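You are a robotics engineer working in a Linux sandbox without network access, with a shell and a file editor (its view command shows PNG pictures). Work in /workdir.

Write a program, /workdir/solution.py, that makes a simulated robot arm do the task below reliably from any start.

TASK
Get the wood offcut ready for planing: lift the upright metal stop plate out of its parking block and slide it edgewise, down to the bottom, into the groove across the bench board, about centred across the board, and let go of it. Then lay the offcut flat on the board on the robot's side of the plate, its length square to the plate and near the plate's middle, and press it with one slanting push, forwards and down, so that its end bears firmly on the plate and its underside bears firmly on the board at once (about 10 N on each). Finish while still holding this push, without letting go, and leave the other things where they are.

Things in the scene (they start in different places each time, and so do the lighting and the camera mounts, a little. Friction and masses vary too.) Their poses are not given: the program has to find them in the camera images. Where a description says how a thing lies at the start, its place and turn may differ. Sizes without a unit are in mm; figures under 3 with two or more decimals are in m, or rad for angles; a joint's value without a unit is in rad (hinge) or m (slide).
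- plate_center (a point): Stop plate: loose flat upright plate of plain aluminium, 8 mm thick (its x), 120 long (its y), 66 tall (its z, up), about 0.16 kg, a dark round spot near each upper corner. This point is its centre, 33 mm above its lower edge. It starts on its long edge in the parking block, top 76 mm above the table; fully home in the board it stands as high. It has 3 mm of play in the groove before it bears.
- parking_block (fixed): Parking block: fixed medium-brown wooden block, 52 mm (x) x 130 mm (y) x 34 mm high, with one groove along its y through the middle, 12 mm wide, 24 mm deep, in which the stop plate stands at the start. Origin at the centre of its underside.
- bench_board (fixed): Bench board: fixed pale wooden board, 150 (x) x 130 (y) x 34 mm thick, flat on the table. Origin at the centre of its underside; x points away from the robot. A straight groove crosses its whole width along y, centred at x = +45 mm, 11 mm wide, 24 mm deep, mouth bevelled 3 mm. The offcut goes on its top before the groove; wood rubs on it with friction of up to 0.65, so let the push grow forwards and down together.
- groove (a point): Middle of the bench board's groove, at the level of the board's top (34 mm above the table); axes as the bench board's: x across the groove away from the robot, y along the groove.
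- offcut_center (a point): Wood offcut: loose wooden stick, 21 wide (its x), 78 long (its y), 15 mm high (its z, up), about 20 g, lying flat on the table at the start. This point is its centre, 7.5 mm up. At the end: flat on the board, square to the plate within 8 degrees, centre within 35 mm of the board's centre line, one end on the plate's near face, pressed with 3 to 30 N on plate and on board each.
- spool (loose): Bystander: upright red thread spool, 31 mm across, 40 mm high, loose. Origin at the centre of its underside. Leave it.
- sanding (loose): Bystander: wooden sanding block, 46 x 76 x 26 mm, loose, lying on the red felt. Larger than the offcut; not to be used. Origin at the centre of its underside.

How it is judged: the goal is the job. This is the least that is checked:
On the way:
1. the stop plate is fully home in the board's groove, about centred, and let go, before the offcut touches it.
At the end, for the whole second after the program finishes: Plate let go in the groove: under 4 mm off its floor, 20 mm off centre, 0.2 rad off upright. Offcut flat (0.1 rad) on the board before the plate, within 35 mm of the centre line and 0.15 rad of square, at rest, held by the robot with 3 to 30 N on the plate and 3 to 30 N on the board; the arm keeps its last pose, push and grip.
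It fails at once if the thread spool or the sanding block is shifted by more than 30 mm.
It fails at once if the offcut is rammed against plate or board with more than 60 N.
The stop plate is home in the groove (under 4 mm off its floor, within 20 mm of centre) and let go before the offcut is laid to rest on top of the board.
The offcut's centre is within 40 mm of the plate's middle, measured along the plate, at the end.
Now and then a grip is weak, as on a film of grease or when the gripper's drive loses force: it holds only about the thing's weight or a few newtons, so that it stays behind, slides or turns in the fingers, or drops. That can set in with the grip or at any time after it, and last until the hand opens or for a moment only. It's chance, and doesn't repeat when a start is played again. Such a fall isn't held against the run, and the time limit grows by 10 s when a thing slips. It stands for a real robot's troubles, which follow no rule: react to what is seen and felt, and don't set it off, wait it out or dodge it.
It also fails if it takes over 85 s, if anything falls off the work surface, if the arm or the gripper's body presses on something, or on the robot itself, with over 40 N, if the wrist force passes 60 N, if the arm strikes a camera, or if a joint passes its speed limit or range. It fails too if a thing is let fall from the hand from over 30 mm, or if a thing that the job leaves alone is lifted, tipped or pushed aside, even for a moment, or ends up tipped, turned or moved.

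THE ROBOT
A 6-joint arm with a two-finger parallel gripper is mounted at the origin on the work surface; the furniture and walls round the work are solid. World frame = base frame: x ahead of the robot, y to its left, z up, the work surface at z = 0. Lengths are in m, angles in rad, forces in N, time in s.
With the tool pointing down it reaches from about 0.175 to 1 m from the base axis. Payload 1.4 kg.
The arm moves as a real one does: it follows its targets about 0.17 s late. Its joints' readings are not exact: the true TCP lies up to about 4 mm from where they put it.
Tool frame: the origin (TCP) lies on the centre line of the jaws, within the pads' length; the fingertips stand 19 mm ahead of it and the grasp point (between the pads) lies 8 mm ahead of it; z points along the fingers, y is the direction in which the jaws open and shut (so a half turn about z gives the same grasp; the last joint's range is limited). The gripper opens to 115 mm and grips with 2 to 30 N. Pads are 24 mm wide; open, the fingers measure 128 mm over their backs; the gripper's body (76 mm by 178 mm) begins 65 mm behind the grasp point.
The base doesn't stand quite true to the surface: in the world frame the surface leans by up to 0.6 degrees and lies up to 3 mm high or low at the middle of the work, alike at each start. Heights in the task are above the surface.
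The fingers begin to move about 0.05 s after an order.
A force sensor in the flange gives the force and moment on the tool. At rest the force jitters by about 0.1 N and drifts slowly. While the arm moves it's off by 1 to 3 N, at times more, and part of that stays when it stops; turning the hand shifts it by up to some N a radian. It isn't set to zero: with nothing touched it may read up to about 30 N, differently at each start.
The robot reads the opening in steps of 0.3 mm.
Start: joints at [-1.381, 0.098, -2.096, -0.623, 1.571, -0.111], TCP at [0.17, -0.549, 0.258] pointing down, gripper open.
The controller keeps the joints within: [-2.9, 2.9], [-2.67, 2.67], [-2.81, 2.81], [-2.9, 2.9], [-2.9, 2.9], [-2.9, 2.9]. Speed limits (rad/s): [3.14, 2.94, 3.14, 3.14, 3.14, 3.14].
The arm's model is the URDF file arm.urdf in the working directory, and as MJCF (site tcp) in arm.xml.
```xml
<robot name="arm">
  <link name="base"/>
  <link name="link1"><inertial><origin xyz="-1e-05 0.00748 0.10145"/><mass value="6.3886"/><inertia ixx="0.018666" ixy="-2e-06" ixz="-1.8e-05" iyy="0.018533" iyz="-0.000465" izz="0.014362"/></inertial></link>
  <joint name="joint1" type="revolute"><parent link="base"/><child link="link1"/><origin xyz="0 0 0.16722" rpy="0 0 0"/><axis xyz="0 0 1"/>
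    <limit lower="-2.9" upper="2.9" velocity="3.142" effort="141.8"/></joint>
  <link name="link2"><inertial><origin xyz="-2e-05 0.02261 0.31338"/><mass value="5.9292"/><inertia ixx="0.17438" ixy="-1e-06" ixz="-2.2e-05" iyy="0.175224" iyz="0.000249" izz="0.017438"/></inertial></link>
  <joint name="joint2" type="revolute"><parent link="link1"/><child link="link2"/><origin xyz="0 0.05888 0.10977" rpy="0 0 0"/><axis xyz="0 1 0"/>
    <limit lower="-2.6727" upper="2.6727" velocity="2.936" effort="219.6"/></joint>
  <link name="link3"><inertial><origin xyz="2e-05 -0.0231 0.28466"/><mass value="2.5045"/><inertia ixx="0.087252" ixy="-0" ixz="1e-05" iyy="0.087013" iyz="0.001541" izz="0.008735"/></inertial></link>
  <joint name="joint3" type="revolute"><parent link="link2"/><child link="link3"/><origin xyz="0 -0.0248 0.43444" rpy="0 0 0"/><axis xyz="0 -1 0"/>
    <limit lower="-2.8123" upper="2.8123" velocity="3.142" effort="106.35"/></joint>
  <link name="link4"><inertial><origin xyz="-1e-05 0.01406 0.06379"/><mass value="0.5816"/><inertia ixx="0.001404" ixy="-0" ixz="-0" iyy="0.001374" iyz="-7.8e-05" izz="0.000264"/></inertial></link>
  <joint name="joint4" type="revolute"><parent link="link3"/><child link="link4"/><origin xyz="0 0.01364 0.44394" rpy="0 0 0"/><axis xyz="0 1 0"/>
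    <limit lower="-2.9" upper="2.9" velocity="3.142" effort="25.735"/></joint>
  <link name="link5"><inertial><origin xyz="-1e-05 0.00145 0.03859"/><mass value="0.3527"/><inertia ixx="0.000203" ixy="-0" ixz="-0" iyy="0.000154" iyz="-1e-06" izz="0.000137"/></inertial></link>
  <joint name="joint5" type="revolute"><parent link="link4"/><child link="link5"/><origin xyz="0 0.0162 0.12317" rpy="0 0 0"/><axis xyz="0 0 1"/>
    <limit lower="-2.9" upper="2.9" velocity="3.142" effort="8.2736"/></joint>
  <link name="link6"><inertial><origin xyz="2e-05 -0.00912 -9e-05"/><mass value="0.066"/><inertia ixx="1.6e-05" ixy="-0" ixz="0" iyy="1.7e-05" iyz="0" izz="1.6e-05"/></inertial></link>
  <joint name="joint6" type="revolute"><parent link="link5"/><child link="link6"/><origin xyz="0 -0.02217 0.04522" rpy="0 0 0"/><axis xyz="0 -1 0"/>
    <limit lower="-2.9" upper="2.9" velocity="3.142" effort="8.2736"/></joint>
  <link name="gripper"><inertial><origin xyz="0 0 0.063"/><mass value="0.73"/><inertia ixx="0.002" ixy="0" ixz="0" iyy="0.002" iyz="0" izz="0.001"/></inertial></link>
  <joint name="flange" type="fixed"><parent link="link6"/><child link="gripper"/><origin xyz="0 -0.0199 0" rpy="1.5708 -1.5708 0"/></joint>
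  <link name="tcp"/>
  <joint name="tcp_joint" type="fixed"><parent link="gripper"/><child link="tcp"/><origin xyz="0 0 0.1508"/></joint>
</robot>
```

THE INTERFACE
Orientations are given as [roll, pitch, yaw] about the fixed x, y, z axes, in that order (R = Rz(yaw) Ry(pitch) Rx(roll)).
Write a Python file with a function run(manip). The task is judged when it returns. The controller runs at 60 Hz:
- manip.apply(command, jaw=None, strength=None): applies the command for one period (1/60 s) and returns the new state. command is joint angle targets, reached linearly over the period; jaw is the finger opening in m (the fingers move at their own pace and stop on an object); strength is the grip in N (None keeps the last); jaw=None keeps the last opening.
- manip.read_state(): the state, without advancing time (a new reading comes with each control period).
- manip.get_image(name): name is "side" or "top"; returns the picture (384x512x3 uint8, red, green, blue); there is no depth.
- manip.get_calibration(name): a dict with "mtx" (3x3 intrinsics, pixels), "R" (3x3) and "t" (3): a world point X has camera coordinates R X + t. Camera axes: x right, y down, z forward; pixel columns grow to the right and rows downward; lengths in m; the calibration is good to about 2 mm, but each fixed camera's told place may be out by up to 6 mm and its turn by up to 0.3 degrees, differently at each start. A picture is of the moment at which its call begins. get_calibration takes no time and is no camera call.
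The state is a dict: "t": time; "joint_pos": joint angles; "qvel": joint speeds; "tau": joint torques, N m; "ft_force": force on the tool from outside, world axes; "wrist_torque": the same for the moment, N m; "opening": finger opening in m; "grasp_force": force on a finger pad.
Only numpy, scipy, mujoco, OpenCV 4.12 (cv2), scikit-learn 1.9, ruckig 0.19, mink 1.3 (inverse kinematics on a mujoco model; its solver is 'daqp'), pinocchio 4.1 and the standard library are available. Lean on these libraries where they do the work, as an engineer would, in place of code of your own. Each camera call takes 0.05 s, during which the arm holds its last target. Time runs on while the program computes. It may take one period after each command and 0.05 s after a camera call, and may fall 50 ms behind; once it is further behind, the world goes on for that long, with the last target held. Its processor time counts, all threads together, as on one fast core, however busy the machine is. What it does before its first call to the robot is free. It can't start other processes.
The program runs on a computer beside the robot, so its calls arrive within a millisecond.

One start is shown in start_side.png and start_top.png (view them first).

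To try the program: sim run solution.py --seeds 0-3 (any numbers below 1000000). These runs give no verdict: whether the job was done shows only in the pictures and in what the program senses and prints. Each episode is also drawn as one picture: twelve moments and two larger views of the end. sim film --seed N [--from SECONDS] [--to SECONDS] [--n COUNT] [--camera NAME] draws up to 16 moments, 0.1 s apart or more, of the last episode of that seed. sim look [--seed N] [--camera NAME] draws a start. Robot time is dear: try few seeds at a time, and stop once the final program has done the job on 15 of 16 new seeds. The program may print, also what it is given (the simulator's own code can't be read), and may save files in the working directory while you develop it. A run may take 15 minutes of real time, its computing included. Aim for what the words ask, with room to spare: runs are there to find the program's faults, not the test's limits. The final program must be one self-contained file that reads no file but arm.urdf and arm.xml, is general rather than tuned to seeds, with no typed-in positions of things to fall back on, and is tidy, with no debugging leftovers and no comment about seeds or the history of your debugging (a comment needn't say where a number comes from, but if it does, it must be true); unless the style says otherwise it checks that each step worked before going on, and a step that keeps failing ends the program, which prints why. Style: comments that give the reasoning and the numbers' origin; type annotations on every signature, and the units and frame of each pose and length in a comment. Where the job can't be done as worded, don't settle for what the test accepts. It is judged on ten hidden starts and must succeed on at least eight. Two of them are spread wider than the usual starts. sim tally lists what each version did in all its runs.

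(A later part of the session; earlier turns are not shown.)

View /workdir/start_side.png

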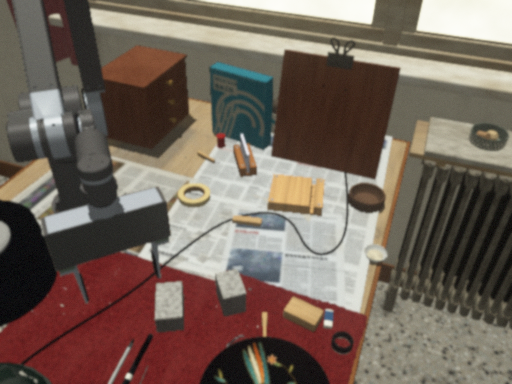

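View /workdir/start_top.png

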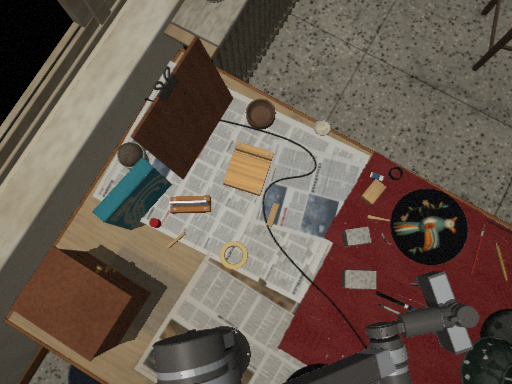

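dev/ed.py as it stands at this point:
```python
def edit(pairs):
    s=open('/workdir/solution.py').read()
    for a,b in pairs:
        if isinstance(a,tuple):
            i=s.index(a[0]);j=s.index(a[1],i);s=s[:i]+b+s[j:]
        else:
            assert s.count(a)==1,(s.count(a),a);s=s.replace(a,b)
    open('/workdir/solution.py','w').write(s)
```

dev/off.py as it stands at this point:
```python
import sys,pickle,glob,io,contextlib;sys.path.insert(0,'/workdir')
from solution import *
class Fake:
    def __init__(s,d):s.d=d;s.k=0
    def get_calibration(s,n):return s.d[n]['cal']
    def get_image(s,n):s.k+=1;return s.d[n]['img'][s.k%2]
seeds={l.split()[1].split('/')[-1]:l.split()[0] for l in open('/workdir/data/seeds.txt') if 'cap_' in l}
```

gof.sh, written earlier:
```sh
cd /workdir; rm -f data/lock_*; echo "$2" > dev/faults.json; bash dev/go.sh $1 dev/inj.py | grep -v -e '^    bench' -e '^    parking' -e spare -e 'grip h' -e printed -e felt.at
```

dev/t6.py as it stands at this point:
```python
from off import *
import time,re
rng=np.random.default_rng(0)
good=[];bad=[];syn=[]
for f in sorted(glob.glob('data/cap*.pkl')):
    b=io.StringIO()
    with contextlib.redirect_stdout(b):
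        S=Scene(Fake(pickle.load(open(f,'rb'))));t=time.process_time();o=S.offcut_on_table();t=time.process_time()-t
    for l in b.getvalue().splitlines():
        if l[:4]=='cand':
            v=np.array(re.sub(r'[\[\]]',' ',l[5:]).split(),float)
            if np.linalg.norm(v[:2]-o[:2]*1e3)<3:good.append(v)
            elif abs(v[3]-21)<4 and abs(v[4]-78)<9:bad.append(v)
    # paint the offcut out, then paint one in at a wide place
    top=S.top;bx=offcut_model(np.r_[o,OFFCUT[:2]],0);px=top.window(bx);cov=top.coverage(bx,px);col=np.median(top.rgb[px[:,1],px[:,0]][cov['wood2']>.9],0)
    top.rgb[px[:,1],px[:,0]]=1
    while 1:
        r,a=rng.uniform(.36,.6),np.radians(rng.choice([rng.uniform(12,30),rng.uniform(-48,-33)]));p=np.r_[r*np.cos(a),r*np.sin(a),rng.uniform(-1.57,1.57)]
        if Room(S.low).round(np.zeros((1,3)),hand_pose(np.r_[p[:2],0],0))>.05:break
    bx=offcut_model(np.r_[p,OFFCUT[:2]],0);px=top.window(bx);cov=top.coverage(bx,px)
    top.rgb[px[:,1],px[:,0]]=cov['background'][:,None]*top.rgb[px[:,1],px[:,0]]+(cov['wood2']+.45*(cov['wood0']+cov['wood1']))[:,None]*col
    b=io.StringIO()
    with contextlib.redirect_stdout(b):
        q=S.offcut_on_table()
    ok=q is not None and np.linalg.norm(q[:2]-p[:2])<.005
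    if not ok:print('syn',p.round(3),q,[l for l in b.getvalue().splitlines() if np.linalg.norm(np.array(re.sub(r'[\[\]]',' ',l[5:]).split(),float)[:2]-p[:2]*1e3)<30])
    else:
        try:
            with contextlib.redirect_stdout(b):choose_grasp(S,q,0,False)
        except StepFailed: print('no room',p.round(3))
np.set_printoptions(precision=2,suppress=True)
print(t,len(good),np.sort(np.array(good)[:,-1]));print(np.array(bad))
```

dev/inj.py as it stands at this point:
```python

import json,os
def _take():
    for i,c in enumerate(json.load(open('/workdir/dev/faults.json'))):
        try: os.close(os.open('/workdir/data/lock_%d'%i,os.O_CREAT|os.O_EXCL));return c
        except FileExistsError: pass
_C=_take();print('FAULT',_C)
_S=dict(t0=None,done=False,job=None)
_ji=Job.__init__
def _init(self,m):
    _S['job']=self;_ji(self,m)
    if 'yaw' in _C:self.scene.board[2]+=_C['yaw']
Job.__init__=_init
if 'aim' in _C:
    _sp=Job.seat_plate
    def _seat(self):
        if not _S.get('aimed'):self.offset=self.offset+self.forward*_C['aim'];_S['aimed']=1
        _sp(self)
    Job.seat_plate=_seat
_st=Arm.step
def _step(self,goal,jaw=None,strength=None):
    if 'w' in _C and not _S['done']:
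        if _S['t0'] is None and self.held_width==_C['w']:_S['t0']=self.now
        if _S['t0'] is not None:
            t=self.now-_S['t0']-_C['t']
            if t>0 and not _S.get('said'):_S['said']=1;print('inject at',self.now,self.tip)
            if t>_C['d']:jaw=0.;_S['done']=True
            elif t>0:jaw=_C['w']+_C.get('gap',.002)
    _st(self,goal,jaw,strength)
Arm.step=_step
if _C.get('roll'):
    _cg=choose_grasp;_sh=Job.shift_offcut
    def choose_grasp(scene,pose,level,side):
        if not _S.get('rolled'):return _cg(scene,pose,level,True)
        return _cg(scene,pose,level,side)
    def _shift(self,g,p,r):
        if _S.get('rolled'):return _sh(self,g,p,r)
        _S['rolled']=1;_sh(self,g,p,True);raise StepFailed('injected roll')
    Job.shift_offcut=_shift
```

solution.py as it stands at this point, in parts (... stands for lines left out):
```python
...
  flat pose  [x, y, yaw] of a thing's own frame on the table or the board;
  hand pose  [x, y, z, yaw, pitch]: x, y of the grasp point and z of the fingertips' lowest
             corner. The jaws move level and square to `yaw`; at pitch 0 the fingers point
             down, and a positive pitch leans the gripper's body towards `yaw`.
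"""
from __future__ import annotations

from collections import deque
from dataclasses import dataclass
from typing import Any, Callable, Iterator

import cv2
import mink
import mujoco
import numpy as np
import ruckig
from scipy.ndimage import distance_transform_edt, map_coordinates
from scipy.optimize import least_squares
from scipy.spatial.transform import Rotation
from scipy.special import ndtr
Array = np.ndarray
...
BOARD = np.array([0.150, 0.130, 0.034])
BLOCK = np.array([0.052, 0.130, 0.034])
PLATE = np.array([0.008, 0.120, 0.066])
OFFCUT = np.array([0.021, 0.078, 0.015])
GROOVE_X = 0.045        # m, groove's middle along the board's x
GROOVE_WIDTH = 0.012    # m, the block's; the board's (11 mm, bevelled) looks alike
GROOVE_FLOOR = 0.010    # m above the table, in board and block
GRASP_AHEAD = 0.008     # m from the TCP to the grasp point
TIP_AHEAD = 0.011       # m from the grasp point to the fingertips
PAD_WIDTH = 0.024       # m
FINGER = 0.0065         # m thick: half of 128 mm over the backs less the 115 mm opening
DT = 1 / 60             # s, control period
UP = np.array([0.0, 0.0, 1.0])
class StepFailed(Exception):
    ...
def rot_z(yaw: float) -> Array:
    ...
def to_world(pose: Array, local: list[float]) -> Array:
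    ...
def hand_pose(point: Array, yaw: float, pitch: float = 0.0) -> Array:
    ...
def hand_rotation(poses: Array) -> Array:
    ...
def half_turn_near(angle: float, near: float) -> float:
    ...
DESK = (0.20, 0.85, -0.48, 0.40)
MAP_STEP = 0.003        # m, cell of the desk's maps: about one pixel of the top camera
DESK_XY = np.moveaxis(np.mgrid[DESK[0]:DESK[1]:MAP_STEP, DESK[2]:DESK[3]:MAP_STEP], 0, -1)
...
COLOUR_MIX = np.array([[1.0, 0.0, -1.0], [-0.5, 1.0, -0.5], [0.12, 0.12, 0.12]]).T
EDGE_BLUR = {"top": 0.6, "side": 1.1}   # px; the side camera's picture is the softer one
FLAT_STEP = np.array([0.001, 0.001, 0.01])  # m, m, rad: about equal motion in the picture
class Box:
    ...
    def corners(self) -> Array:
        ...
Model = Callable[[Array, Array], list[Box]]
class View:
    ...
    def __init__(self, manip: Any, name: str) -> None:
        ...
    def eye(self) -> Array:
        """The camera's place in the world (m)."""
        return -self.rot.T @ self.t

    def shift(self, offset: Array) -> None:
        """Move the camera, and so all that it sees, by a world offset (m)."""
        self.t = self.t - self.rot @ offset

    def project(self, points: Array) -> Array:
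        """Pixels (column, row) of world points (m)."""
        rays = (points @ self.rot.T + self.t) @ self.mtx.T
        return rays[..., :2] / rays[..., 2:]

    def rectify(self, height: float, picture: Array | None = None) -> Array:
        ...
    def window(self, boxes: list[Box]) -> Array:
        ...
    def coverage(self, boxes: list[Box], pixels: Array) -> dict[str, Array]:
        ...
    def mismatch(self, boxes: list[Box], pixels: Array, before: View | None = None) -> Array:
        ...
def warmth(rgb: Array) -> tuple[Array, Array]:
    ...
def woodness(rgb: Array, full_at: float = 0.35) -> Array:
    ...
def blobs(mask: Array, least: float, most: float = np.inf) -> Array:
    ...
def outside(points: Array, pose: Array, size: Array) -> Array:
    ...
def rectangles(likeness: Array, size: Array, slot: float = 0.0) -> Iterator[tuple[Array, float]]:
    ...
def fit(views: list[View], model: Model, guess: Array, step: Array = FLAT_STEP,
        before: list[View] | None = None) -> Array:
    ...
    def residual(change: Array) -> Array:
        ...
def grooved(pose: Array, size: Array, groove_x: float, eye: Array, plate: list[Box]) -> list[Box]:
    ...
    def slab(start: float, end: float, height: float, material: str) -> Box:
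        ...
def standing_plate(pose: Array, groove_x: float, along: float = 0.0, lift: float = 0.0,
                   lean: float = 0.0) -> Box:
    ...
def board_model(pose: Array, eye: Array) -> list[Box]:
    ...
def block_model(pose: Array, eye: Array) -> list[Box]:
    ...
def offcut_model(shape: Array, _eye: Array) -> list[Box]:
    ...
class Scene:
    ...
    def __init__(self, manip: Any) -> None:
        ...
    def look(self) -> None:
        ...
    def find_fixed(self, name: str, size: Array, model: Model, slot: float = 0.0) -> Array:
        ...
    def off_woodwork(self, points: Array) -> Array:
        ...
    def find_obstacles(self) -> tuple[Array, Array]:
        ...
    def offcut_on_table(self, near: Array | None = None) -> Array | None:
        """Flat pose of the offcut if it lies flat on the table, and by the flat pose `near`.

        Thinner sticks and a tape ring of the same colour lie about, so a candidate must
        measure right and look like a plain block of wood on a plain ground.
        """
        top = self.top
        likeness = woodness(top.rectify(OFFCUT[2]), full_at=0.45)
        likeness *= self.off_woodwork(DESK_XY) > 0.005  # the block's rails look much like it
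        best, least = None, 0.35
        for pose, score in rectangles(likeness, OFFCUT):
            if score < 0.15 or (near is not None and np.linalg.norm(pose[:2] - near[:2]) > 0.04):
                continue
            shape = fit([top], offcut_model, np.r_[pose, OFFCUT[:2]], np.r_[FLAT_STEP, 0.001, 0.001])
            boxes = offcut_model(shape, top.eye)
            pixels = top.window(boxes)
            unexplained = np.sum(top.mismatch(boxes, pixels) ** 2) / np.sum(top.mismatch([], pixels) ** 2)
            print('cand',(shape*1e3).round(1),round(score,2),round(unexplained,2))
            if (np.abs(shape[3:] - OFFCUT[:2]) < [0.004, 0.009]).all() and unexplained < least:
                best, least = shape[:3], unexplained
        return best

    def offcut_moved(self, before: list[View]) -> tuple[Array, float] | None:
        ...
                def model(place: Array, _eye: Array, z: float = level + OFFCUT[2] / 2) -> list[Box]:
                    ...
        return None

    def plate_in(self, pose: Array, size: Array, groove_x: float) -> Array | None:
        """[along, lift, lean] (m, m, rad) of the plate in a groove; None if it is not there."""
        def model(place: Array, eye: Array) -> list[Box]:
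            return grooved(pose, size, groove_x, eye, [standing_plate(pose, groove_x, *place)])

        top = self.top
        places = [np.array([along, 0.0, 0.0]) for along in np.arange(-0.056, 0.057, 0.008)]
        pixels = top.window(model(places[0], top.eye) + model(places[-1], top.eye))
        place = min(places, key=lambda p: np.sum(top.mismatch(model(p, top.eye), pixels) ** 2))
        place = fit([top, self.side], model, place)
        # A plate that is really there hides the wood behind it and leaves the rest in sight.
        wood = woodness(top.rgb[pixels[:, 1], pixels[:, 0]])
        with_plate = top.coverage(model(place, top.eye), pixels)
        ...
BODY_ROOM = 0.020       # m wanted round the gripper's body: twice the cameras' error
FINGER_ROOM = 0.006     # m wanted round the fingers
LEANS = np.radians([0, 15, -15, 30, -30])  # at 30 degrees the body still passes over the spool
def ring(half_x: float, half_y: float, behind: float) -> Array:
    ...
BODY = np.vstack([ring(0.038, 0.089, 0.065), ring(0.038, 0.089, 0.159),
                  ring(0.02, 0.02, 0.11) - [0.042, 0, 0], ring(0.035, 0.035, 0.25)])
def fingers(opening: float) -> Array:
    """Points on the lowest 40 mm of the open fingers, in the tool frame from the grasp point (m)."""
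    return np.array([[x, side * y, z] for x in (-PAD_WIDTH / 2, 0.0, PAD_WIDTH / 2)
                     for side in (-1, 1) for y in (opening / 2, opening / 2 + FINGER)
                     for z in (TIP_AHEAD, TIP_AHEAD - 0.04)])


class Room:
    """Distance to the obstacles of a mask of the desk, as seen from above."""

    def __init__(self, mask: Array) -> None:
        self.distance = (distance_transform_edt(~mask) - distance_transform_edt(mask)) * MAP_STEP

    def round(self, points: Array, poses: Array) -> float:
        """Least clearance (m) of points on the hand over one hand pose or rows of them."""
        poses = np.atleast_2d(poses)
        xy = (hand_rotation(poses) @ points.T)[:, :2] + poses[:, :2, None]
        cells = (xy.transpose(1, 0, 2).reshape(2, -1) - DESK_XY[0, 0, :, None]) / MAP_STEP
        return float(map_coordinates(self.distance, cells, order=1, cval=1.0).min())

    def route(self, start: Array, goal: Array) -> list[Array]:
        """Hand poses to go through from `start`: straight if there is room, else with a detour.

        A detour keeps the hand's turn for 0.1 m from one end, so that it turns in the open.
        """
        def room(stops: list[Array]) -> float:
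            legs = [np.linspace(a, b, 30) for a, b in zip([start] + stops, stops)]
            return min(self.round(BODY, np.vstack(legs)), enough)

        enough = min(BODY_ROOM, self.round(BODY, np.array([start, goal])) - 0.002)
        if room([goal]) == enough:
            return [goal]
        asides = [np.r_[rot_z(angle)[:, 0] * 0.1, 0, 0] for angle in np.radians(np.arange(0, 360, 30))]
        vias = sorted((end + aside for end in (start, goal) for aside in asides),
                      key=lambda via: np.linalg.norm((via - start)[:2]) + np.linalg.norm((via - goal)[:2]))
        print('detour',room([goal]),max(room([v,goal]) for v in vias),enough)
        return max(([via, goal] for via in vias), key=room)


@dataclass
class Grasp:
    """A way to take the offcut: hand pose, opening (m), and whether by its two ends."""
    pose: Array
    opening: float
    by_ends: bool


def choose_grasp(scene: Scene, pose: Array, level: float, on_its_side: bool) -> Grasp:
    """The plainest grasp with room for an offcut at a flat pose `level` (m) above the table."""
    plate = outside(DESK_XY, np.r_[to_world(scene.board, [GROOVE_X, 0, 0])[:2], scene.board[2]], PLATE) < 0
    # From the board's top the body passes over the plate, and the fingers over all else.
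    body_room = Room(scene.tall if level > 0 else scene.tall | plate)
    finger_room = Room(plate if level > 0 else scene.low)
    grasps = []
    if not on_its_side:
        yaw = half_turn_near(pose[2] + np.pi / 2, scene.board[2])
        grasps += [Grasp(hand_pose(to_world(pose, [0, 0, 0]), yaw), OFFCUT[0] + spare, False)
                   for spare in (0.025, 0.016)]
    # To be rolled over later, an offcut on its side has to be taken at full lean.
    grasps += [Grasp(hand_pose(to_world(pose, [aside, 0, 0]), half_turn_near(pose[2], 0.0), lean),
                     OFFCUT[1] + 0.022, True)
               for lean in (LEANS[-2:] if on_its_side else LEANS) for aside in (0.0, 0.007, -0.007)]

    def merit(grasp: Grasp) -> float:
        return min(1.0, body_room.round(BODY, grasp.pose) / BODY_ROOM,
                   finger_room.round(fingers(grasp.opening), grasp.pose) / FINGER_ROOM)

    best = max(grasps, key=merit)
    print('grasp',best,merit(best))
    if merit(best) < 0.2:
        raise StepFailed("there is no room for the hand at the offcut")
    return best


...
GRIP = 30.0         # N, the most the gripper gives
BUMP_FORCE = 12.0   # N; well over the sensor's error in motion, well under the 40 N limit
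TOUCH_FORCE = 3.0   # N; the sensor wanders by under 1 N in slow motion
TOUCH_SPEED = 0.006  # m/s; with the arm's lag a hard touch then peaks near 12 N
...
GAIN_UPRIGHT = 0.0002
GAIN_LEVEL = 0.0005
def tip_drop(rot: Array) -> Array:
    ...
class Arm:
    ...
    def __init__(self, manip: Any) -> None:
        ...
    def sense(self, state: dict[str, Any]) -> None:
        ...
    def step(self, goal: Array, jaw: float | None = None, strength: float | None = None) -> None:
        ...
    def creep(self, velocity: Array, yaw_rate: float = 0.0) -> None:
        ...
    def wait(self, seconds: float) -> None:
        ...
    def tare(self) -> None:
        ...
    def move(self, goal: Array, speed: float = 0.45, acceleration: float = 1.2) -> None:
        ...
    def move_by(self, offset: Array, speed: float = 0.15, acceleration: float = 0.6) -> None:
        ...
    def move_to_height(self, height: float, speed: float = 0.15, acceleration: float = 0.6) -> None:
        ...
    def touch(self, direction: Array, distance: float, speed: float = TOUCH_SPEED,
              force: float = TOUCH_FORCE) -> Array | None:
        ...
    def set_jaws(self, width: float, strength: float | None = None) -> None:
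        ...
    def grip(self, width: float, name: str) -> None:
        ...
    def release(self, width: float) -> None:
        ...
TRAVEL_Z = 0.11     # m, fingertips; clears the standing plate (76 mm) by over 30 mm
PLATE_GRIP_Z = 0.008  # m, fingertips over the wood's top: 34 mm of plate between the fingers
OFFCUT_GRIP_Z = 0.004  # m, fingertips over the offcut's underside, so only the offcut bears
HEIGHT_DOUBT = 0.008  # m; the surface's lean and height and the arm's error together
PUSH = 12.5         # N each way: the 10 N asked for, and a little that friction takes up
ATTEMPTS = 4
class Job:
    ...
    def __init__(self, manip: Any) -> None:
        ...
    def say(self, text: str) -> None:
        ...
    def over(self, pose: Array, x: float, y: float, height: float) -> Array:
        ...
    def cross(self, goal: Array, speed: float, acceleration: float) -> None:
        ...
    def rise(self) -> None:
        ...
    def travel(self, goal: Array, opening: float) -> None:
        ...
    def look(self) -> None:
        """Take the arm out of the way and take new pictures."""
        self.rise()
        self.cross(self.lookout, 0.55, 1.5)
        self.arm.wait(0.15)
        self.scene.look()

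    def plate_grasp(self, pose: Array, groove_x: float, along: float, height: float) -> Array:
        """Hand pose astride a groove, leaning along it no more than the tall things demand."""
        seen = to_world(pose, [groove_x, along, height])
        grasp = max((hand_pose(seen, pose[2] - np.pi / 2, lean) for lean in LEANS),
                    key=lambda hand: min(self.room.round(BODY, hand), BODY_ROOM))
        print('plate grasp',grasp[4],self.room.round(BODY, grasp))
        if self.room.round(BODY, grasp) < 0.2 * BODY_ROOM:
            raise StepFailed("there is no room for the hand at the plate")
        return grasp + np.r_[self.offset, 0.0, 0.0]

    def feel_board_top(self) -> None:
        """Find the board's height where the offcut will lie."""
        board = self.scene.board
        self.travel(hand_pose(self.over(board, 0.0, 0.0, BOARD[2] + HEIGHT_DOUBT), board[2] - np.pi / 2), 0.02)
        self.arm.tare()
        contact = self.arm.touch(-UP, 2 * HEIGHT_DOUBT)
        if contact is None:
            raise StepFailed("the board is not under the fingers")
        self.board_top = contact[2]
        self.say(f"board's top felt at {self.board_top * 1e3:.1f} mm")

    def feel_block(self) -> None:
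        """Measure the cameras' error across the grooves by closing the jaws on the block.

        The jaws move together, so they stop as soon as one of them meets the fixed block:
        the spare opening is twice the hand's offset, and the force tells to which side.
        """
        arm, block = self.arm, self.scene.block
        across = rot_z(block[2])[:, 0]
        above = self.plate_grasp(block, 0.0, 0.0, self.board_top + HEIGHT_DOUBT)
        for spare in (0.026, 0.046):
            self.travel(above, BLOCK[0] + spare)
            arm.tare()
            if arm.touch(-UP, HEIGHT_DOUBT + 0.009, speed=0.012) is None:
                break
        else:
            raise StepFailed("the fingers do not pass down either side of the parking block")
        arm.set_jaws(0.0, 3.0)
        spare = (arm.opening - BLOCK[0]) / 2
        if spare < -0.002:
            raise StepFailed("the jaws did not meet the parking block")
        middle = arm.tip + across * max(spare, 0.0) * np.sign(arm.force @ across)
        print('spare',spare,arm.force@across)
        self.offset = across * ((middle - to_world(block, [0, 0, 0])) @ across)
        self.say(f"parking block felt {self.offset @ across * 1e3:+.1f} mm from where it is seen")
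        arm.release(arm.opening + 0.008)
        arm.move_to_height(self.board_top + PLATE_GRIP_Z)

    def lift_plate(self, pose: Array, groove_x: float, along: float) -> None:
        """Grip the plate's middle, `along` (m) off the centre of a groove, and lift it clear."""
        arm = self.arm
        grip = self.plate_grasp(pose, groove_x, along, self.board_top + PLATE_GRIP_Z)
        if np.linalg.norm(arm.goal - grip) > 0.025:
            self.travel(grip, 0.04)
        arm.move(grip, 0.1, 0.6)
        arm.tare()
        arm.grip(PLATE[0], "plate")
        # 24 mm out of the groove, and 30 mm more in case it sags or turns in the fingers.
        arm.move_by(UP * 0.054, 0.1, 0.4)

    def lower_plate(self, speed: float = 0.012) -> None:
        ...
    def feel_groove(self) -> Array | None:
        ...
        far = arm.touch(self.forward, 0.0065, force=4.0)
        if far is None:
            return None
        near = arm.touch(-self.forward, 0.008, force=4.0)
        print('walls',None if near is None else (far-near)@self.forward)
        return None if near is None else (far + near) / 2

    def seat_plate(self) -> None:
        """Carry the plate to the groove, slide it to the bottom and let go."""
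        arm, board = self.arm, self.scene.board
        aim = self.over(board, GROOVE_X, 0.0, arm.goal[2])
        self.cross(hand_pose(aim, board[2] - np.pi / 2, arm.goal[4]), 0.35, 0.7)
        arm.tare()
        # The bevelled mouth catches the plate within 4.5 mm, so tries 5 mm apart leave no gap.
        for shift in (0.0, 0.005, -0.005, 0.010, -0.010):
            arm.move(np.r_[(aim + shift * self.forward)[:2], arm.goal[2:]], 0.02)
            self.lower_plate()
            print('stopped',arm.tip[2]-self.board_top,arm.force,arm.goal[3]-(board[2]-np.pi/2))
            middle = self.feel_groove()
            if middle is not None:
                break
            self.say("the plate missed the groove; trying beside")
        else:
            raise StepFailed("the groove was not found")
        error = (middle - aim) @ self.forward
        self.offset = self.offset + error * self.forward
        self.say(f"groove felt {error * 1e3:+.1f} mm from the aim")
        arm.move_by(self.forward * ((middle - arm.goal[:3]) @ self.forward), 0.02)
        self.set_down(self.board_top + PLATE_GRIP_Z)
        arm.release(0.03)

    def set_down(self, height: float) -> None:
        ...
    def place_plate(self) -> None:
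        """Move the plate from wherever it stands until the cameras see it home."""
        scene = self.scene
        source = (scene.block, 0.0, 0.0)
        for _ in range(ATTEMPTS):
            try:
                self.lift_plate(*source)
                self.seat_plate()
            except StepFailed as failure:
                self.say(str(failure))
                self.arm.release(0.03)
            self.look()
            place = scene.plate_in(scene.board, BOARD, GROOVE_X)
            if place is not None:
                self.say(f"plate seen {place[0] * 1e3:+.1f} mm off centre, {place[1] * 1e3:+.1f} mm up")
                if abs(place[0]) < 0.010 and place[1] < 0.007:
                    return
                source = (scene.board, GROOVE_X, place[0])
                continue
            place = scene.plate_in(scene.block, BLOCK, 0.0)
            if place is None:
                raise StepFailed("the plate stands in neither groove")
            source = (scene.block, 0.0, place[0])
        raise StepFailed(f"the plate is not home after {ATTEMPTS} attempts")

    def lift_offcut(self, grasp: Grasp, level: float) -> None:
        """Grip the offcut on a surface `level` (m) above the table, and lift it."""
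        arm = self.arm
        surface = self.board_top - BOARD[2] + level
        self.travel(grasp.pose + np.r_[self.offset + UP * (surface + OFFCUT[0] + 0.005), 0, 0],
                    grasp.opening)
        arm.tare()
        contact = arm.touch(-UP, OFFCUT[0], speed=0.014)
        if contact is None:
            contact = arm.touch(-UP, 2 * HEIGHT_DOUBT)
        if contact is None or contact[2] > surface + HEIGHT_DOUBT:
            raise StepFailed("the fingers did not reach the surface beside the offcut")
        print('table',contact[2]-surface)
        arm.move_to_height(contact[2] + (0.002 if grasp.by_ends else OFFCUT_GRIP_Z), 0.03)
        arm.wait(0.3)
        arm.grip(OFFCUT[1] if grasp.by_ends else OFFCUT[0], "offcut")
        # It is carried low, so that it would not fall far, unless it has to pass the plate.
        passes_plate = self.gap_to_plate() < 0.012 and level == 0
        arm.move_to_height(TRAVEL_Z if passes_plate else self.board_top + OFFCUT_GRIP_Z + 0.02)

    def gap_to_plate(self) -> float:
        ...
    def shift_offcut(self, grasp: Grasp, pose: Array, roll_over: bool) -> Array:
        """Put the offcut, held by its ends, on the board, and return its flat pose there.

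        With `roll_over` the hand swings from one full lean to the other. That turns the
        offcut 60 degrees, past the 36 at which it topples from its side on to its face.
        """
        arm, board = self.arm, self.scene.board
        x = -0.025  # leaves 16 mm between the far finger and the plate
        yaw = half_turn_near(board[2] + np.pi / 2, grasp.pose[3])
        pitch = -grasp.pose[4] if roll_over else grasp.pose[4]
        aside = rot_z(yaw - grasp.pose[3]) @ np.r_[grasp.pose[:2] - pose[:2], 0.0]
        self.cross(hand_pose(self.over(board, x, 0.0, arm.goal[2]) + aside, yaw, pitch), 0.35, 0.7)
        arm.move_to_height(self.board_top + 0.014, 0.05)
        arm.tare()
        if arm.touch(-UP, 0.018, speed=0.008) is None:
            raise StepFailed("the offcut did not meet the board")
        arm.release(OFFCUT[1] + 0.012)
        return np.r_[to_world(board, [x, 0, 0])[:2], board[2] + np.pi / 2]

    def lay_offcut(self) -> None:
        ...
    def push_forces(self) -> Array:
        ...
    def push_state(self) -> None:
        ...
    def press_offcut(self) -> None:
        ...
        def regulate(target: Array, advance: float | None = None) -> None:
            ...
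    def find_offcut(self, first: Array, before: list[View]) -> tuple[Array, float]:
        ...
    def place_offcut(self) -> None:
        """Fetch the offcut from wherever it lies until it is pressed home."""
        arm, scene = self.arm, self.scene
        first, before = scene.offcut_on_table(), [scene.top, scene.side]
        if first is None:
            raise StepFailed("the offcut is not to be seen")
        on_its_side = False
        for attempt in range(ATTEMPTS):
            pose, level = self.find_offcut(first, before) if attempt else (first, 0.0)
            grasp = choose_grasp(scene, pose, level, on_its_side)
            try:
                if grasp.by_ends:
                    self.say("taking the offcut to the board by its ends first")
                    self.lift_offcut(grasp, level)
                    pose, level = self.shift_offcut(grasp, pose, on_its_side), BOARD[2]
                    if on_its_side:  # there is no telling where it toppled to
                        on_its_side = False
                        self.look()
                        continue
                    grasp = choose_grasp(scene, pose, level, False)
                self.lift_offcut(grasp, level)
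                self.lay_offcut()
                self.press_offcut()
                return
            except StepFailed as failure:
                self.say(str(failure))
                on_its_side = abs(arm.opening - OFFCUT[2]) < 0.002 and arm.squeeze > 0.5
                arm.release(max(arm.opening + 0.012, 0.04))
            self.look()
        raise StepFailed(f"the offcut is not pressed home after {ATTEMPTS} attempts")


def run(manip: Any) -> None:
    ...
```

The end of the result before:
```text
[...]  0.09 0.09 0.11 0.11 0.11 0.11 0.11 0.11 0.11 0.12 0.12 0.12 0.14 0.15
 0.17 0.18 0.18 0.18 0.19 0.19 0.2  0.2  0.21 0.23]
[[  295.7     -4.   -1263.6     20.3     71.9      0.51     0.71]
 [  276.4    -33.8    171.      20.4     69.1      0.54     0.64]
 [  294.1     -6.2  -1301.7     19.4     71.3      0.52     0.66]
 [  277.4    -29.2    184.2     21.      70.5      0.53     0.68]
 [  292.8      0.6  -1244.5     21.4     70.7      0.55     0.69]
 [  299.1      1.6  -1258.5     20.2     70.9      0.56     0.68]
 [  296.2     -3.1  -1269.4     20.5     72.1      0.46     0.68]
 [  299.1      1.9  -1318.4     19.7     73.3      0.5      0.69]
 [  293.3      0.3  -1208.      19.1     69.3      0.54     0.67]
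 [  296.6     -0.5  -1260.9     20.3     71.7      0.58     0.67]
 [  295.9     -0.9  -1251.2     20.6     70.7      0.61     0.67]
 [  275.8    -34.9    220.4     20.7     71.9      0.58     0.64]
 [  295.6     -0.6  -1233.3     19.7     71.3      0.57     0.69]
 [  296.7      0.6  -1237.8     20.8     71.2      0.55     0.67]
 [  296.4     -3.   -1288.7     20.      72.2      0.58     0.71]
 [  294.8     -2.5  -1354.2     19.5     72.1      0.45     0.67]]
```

```bash
cd /workdir; python - <<'E'
import sys;sys.path.insert(0,'dev')
from ed import edit
edit([
('from collections import deque','import copy\nfrom collections import deque'),
('    def project(self','''    def yellow(self) -> View:
        """A copy showing only green less blue, in which newspaper and red felt look alike."""
        view = copy.copy(self)
        view.rgb = (self.rgb[..., 1:2] - self.rgb[..., 2:]) * np.array([1.0, 1.0, 0.0])
        return view

    def project(self'''),
('''        top = self.top
        likeness = woodness(top.rectify(OFFCUT[2]), full_at=0.45)
''','''        top = self.top.yellow()
        likeness = woodness(self.top.rectify(OFFCUT[2]), full_at=0.45)
'''),
('best, least = None, 0.35','best, least = None, 0.55  # share unexplained: the tape ring measured over 0.6'),
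])
E
sed -i 's/np.random.default_rng(0)/np.random.default_rng(1)/; s/rng.uniform(12,30),rng.uniform(-48,-33)/rng.uniform(12,28),rng.uniform(-44,-33)/' dev/t6.py; OMP_NUM_THREADS=1 python dev/t6.py
```

```text
syn [0.346 0.129 0.444] None ['cand [343.3 134.7 436.9  21.9  95.5] 0.55 0.67']
no room [0.413 0.169 0.012]
syn [ 0.342  0.124 -0.674] None ['cand [ 339.4  125.2 -681.7   32.4   80.2] 0.51 0.55']
syn [ 0.346  0.12  -0.072] None []
no room [ 0.51   0.15  -1.021]
syn [0.38  0.143 1.436] None ['cand [ 374.7  144.3 1404.7   22.    88.1] 0.63 0.52']
syn [0.364 0.107 0.959] None ['cand [357.1 111.7 957.4  21.2  94.2] 0.66 0.5']
no room [0.488 0.14  0.438]
syn [0.368 0.101 1.156] None ['cand [ 360.3  104.9 1149.8   21.4   95.6] 0.77 0.45']
no room [ 0.507  0.154 -0.341]
0.2650092459999982 52 [0.01 0.02 0.02 0.02 0.02 0.02 0.02 0.02 0.02 0.02 0.02 0.02 0.02 0.02
 0.02 0.02 0.02 0.03 0.03 0.03 0.03 0.03 0.04 0.04 0.04 0.04 0.04 0.04
 0.04 0.05 0.05 0.05 0.05 0.05 0.05 0.06 0.06 0.06 0.06 0.06 0.06 0.07
 0.07 0.07 0.07 0.07 0.07 0.07 0.08 0.08 0.08 0.09]
[[  296.4     -3.5  -1247.8     18.5     69.1      0.51     0.65]
 [  294.7      1.7  -1256.3     19.5     69.4      0.56     0.66]
 [  275.6    404.5      1.1     17.2     75.3      0.47     0.65]
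 [  299.2      2.2  -1301.5     17.9     71.4      0.5      0.65]
 [  275.8    -36.4    270.2     19.4     70.3      0.58     0.61]
 [  295.8     -3.   -1249.3     17.6     70.9      0.58     0.65]
 [  295.7     -1.8  -1364.7     17.7     70.9      0.45     0.62]]
```

```bash
cd /workdir; cat > dev/t7.py <<'E'
from off import *
rng=np.random.default_rng(0);rows=[]
for f in sorted(glob.glob('data/cap*.pkl')):
    with contextlib.redirect_stdout(io.StringIO()):S=Scene(Fake(pickle.load(open(f,'rb'))))
    if S.block[1]>-.1:continue
    T,Lo=Room(S.tall),Room(S.low)
    for _ in range(25):
        p=np.r_[rng.uniform(.41,.56),rng.uniform(.06,.18),rng.uniform(-1.57,1.57)]
        if Lo.round(np.array([[0,y,0] for y in(-.039,0,.039)]),hand_pose(np.r_[p[:2],0],p[2]))<.03:continue
        def best(opts):
            return max(min(T.round(BODY,h)/.02,Lo.round(fingers(op),h)/.006,1) for h,op in opts)
        H=lambda a,b,yaw,l:hand_pose(to_world(p,[a,b,0]),yaw,np.radians(l))
        pl=[(H(0,0,half_turn_near(p[2]+np.pi/2,S.board[2]),0),.046)]
        en=[(H(a,0,p[2],l),.1) for l in(0,15,-15,30,-30) for a in(0,.007,-.007)]
        fl=[(H(a,0,p[2]+np.pi,l),.1) for l in(0,15,-15,30,-30) for a in(0,.007,-.007)]
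        e45=[(H(a,0,p[2],l),.1) for l in(42,-42) for a in(0,.007,-.007)]
        sd=[(H(0,b,half_turn_near(p[2]+np.pi/2,S.board[2]),l),.046) for l in(0,15,-15,30,-30) for b in(0,.02,-.02)]
        rows.append([best(pl),best(pl+en),best(pl+en+fl),best(pl+en+e45),best(pl+en+sd),best(pl+en+sd+e45)])
R=np.array(rows);print(len(R));print((R<.2).mean(0).round(3),(R<.5).mean(0).round(3),(R<1).mean(0).round(3))
# block
rows=[]
for f in sorted(glob.glob('data/cap*.pkl'))[::3]:
    with contextlib.redirect_stdout(io.StringIO()):S=Scene(Fake(pickle.load(open(f,'rb'))))
    T=Room(S.tall)
    for _ in range(25):
        p=np.r_[rng.uniform(.42,.53),rng.uniform(.06,.18),rng.uniform(-.45,.45)]
        if T.round(ring(.026,.065,0),hand_pose(np.r_[p[:2],0],p[2]))<.015:continue
        rows.append(max(T.round(BODY,hand_pose(np.r_[p[:2],0],p[2]-np.pi/2,l)) for l in LEANS))
print(len(rows),np.sort(rows)[:12].round(3))
E
OMP_NUM_THREADS=1 python dev/t7.py
```

```text
314
[0.385 0.038 0.038 0.019 0.003 0.   ] [0.459 0.057 0.057 0.041 0.013 0.01 ] [0.557 0.156 0.156 0.089 0.048 0.016]
297 [-0.026 -0.022 -0.017 -0.014 -0.013 -0.011 -0.01  -0.009 -0.008 -0.008
 -0.007 -0.006]
```

```bash
cd /workdir; python - <<'E'
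import sys;sys.path.insert(0,'dev')
from ed import edit
edit([
('''            if (np.abs(shape[3:] - OFFCUT[:2]) < [0.004, 0.009]).all() and unexplained < least:''',
'''            # An end that lies over the bare wooden table seems longer than it is.
            if abs(shape[3] - OFFCUT[0]) < 0.004 and 0.07 < shape[4] < 0.098 and unexplained < least:'''),
(('    """A way to take the offcut','def choose_grasp'),'''    """A way to take the offcut. Only a plain one (upright, by the middle) serves for the push."""
    pose: Array     # hand pose as the cameras see things, z left at 0
    width: float    # m of wood between the jaws
    spare: float    # m by which the jaws are opened wider
    plain: bool = False


'''),
(('    grasps = []\n','    def merit'),'''    across, lengthwise = half_turn_near(pose[2] + np.pi / 2, scene.board[2]), half_turn_near(pose[2], 0.0)
    plain = [Grasp(hand_pose(to_world(pose, [0, 0, 0]), across), OFFCUT[0], spare, plain=True)
             for spare in (0.025, 0.016)]
    awkward = []
    for lean in LEANS:
        awkward += [Grasp(hand_pose(to_world(pose, [x, 0, 0]), lengthwise, lean), OFFCUT[1], 0.022)
                    for x in (0.0, 0.007, -0.007)]
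        awkward += [Grasp(hand_pose(to_world(pose, [0, y, 0]), across, lean), OFFCUT[0], 0.025)
                    for y in (0.0, 0.02, -0.02)]
    # To be rolled over, an offcut on its side has to be taken by its ends at full lean.
    rolling = [grasp for grasp in awkward if grasp.width == OFFCUT[1] and abs(grasp.pose[4]) == LEANS.max()]

'''),
('fingers(grasp.opening)','fingers(grasp.width + grasp.spare)'),
('best = max(grasps, key=merit)','best = max(rolling if on_its_side else plain + awkward, key=merit)'),
('                    grasp.opening)','                    grasp.width + grasp.spare)'),
('(0.002 if grasp.by_ends else OFFCUT_GRIP_Z)','(OFFCUT_GRIP_Z if grasp.plain else 0.002)'),
('arm.grip(OFFCUT[1] if grasp.by_ends else OFFCUT[0], "offcut")','arm.grip(grasp.width, "offcut")'),
('Put the offcut, held by its ends, on the board, and return its flat pose there.','Put the awkwardly held offcut down on the board, and return its flat pose there.'),
(('        yaw = half_turn_near(board[2] + np.pi / 2, grasp.pose[3])','        arm.move_to_height(self.board_top + 0.014'),'''        turn = half_turn_near(board[2] + np.pi / 2 - pose[2], 0.0)
        pitch = -grasp.pose[4] if roll_over else grasp.pose[4]
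        point = self.over(board, x, 0.0, arm.goal[2]) + rot_z(turn) @ np.r_[grasp.pose[:2] - pose[:2], 0.0]
        self.cross(hand_pose(point, grasp.pose[3] + turn, pitch), 0.35, 0.7)
'''),
('arm.release(OFFCUT[1] + 0.012)','arm.release(grasp.width + 0.012)'),
('''                if grasp.by_ends:
                    self.say("taking the offcut to the board by its ends first")''','''                if not grasp.plain:
                    self.say("a plain grasp will not do here; moving the offcut to the board first")'''),
(('    def plate_grasp','    def feel_board_top'),'''    def plate_grasp(self, pose: Array, groove_x: float, along: float,
                    height: float) -> tuple[Array, float]:
        """Hand pose astride a plate `along` (m) off a groove's centre, at world z = `height`.

        The hand leans, and then shifts along the plate, no more than the tall things
        demand. The shift (m along the groove's y) is returned too.
        """
        options = [(hand_pose(to_world(pose, [groove_x, along + shift, height]), pose[2] - np.pi / 2, lean), shift)
                   for shift in (0.0, 0.035, -0.035) for lean in LEANS]
        grasp, shift = max(options, key=lambda option: min(self.room.round(BODY, option[0]), BODY_ROOM))
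        print('plate grasp',grasp[4],shift,self.room.round(BODY, grasp))
        if self.room.round(BODY, grasp) < 0.2 * BODY_ROOM:
            raise StepFailed("there is no room for the hand at the plate")
        return grasp + np.r_[self.offset, 0.0, 0.0], shift

'''),
('above = self.plate_grasp','above, _ = self.plate_grasp'),
('''along: float) -> None:
        """Grip the plate's middle, `along` (m) off the centre of a groove, and lift it clear."""''','''along: float) -> float:
        """Lift the plate from `along` (m) off a groove's centre; return the grip's shift (m)."""'''),
('grip = self.plate_grasp','grip, shift = self.plate_grasp'),
('''0.054, 0.1, 0.4)
''','''0.054, 0.1, 0.4)
        return shift
'''),
('''seat_plate(self) -> None:
        """Carry the plate to the groove, slide it to the bottom and let go."""''','''seat_plate(self, grip_shift: float) -> None:
        """Carry the plate, held `grip_shift` (m) off its middle, down into the groove and let go."""'''),
('self.over(board, GROOVE_X, 0.0, arm.goal[2])','self.over(board, GROOVE_X, grip_shift, arm.goal[2])'),
('''                self.lift_plate(*source)
                self.seat_plate()''','''                self.seat_plate(self.lift_plate(*source))'''),
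])
E
sed -i 's/def _seat(self):/def _seat(self,s):/; s/_sp(self)/_sp(self,s)/' dev/inj.py
cat >> dev/inj.py <<'E'
if 'weak' in _C:
    _st2=Arm.step;_rel=Arm.release
    def _step2(self,goal,jaw=None,strength=None):
        if not _S['done']:
            if _S['t0'] is None and self.held_width==_C['weak']:_S['t0']=self.now
            if _S['t0'] is not None:
                if self.held_width is None:_S['done']=True
                elif self.now-_S['t0']>_C['t']:strength=2.
        _st2(self,goal,jaw,strength)
    Arm.step=_step2
if 'pg' in _C:
    def _pg(self,pose,gx,along,h):
        l,s=_C['pg'];return hand_pose(to_world(pose,[gx,along+s,h]),pose[2]-np.pi/2,l)+np.r_[self.offset,0,0],s
    Job.plate_grasp=_pg
if 'side' in _C:
    _cg2=choose_grasp
    def choose_grasp(scene,pose,level,side):
        if level>0:return _cg2(scene,pose,level,side)
        return Grasp(hand_pose(to_world(pose,[0,.02,0]),half_turn_near(pose[2]+np.pi/2,scene.board[2]),_C['side']),.021,.025)
if 'along' in _C:
    _sp2=Job.seat_plate
    def _seat2(self,s):
        if not _S.get('al'):s+=_C['along'];_S['al']=1
        _sp2(self,s)
    Job.seat_plate=_seat2
E
bash dev/gof.sh 2,4,5,100,101,104 '[{"roll":1},{"weak":0.021,"t":4,"aim":0.003,"yaw":0.02},{"w":0.021,"t":1.9,"d":0.6,"gap":0.02,"pg":[0.523,-0.035]},{"weak":0.008,"t":1,"aim":-0.007,"side":-0.523},{"along":0.018,"side":0.523},{"w":0.008,"t":0.5,"d":0.6,"aim":0.009}]' | grep -v -e 'plate grasp' -e cand | cut -c1-200
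```

```text
seed 2: ran (85.03 s, 1.82 s of it while the program computed)
  peaks (forces smoothed over 0.04 s; joint_speed as a share of its limit): {'wrist_N': 15.57, 'joint_speed': 0.67}
    FAULT {'roll': 1}
     10.5 s  parking block felt -4.6 mm from where it is seen
    stopped 0.006761194697254953 [-5.74724059  1.73536485 10.60719153] 9.982881998671367e-05
    walls 0.0024600009783314804
     21.9 s  groove felt -0.8 mm from the aim
    plate_in [-2.54955411e-03  9.94793037e-05  4.71834607e-03] 199 0.0 0.990271
     25.4 s  plate seen -2.5 mm off centre, +0.1 mm up
     25.4 s  a plain grasp will not do here; moving the offcut to the board first
    table 0.001142708664251488
    the grip on the offcut is only 5.2 N; gripping again
     39.7 s  injected roll
    moved 0.034 [ 0.581     -0.141      1.3962634] 0.6535148620605469 True
    table 0.00012703654948911097
     49.9 s  the jaws closed to 15.0 mm, not on the offcut
    moved 0.034 [ 0.578      -0.141       1.13446401] 0.6567127704620361 True
     52.4 s  a plain grasp will not do here; moving the offcut to the board first
    table -0.0009252244750419802
    moved 0.034 [ 0.581     -0.135      1.3962634] 0.7024976015090942 True
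    table 0.00014556123291494666
    laid 0.002047402786770916
     81.0 s  the fingers slid down the offcut
    Giving up: the offcut is not pressed home after 4 attempts
    run_19772246 weak: [((78.82), (81.03), (5.3), (0.021))]
seed 4: ran (48.18 s, 1.27 s of it while the program computed)
  peaks (forces smoothed over 0.04 s; joint_speed as a share of its limit): {'wrist_N': 12.72, 'joint_speed': 0.61}
    FAULT {'weak': 0.008, 't': 1, 'aim': -0.007, 'side': -0.523}
     11.0 s  parking block felt +1.6 mm from where it is seen
    stopped 0.016203446681547544 [-0.48133302  0.0958908   6.3884564 ] 2.220446049250313e-16
     29.8 s  the plate missed the groove; trying beside
    stopped 0.001922555336761042 [ 0.70342077 -0.87055649  0.68132769] 2.220446049250313e-16
     33.9 s  the plate missed the groove; trying beside
    stopped 0.004596588436345646 [ 4.09125159 -1.6292113   3.65978358] 2.220446049250313e-16
     36.9 s  the plate missed the groove; trying beside
    stopped 0.0019376908351661087 [-0.5310591  -0.29187761  0.04368594] 1.2158340172874205e-05
     39.8 s  the plate missed the groove; trying beside
    stopped 0.0017603255981729835 [ 4.49877598 -1.66589608  2.76976254] 1.2158340172874205e-05
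     43.4 s  the plate missed the groove; trying beside
     43.4 s  the groove was not found
    plate_in [-0.00362246  0.02666949 -0.15764951] 169 0.45384857 0.9903975
    plate_in [-0.01303931  0.02867552 -0.15163563] 38 1.0 0.9437079
    Giving up: the plate stands in neither groove
    run_19748017 weak: [((14.28), (43.42), (1.6), (0.008))]
seed 5: ran (45.77 s, 0.98 s of it while the program computed)
  peaks (forces smoothed over 0.04 s; joint_speed as a share of its limit): {'wrist_N': 18.33, 'joint_speed': 0.51}
    FAULT {'w': 0.021, 't': 1.9, 'd': 0.6, 'gap': 0.02, 'pg': [0.523, -0.035]}
     10.7 s  parking block felt -1.3 mm from where it is seen
    stopped 0.0052149497456666916 [-0.27937751 -0.12721888  4.94245525] 0.0001570995189730251
    walls 0.003283381349376843
     22.6 s  groove felt +1.7 mm from the aim
    plate_in [ 0.00227928 -0.00070161  0.00146432] 209 0.0037173075 0.9931639
     25.9 s  plate seen +2.3 mm off centre, -0.7 mm up
    table 0.00160002236293795
    inject at 34.9667 [ 0.59083767 -0.24948658  0.05489682]
     36.2 s  it has moved in the fingers; easing it flat
    laid 0.003971906822453276
    bear 41.6667 [4.32088022 5.83758928]
    end 0.0037860017837067564 -0.004359360424710322 0.13350339299538233
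     44.5 s  holding 12.5 N forwards and 13.3 N down
    run_19745684 weak: [((35.03), (35.78), (0.0), (0.021)), ((36.23), (37.23), (1.8), (0.021))]
seed 100: ran (72.3 s, 1.3 s of it while the program computed)
  peaks (forces smoothed over 0.04 s; joint_speed as a share of its limit): {'wrist_N': 18.66, 'joint_speed': 0.56}
    FAULT {'weak': 0.021, 't': 4, 'aim': 0.003, 'yaw': 0.02}
     10.9 s  parking block felt +4.3 mm from where it is seen
    stopped 0.02881241134223659 [-0.9223635  -0.01175955  7.52699528] -4.930148792237077e-05
     22.3 s  the plate missed the groove; trying beside
    stopped 0.028854289541283988 [0.75863749 0.92680434 7.83371458] -4.930148792237077e-05
     26.2 s  the plate missed the groove; trying beside
    stopped 0.004985446525394871 [-0.54411489  0.74081074  4.45299944] -0.001978864406487979
    walls 0.002853596436202811
     32.1 s  groove felt -6.6 mm from the aim
    plate_in [ 0.00035767 -0.00352349  0.01209926] 207 0.0017914522 0.99353546
     35.4 s  plate seen +0.4 mm off centre, -3.5 mm up
    table 0.0014935468672342429
    laid 0.0041032435238674905
    bear 50.1417 [4.03704145 0.564114  ]
     51.8 s  the fingers slid down the offcut
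    moved 0.034 [ 0.572      -0.291       1.30899694] 0.6219894289970398 True
    table -3.954562889730423e-05
    laid 0.003930955424499213
    bear 68.2 [6.33812261 7.31619474]
    end 0.0037857226103431493 -0.001109808916687223 0.20836633558364495
     71.0 s  holding 12.7 N forwards and 13.2 N down
    run_19767004 weak: [((46.88), (51.79), (2.0), (0.021))]
seed 101: ran (53.73 s, 1.49 s of it while the program computed)
  peaks (forces smoothed over 0.04 s; joint_speed as a share of its limit): {'wrist_N': 13.09, 'joint_speed': 0.56}
    FAULT {'along': 0.018, 'side': 0.523}
     10.7 s  parking block felt -1.0 mm from where it is seen
    stopped 0.0071733016595707105 [-4.41583567  1.95987446  7.48262101] 0.003470396357398542
    walls 0.0028260650278476517
     22.0 s  groove felt -1.0 mm from the aim
    plate_in [0.01974188 0.00049785 0.00407085] 182 0.00085485424 0.9893849
     25.5 s  plate seen +19.7 mm off centre, +0.5 mm up
    stopped 0.00843541545013192 [-0.89356746  0.7499683   5.28799152] 0.0
    walls 0.002481683358231528
     37.7 s  groove felt +0.0 mm from the aim
    plate_in [-0.0001815  -0.00048368  0.00915488] 208 0.0 0.991676
     41.2 s  plate seen -0.2 mm off centre, -0.5 mm up
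     41.2 s  a plain grasp will not do here; moving the offcut to the board first
     42.9 s  the hand struck something
     44.3 s  a plain grasp will not do here; moving the offcut to the board first
     45.5 s  the hand struck something
     46.8 s  a plain grasp will not do here; moving the offcut to the board first
     48.1 s  the hand struck something
     49.5 s  a plain grasp will not do here; moving the offcut to the board first
     50.9 s  the hand struck something
    Giving up: the offcut is not pressed home after 4 attempts
    run_19779772 weak: []
seed 104: ran (45.07 s, 2.25 s of it while the program computed)
  peaks (forces smoothed over 0.04 s; joint_speed as a share of its limit): {'wrist_N': 18.25, 'joint_speed': 0.59}
    FAULT {'w': 0.008, 't': 0.5, 'd': 0.6, 'aim': 0.009}
     10.8 s  parking block felt +3.4 mm from where it is seen
    the grip on the plate is only 10.1 N; gripping again
    inject at 14.6167 [0.41865654 0.02348023 0.0579417 ]
     15.3 s  the hand is empty: the thing slipped out
    plate_in [-0.00085745 -0.00674441 -0.0106156 ] 187 1.0 0.9870019
    plate_in [-0.00385191  0.006162    0.00789972] 120 0.014407047 0.93512726
     23.6 s  the jaws closed to 12.4 mm, not on the plate
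    plate_in [-0.00092039 -0.0067014  -0.01081773] 186 1.0 0.9870891
    plate_in [-0.00046962  0.00070468  0.15174176] 206 0.0 0.9555199
     31.9 s  the jaws closed to 12.1 mm, not on the plate
    plate_in [-0.00081719 -0.00673128 -0.01067465] 187 1.0 0.98703295
    plate_in [-0.00047447  0.00073962  0.14923528] 206 0.0 0.95641357
     40.3 s  the jaws closed to 11.8 mm, not on the plate
    plate_in [-0.00088779 -0.00667145 -0.01088749] 186 1.0 0.9871401
    plate_in [-0.00229892 -0.0053732   0.05484642] 137 0.00729927 0.93955314
    Giving up: the plate is not home after 4 attempts
    run_19778954 weak: [((14.68), (15.35), (0.0), (0.008))]
seed 2 drawn, picture: /workdir/pics/film_96_2.png
seed 4 drawn, picture: /workdir/pics/film_96_4.png
seed 5 drawn, picture: /workdir/pics/film_96_5.png
seed 100 drawn, picture: /workdir/pics/film_96_100.png
seed 101 drawn, picture: /workdir/pics/film_96_101.png
seed 104 drawn, picture: /workdir/pics/film_96_104.png
6 run
```

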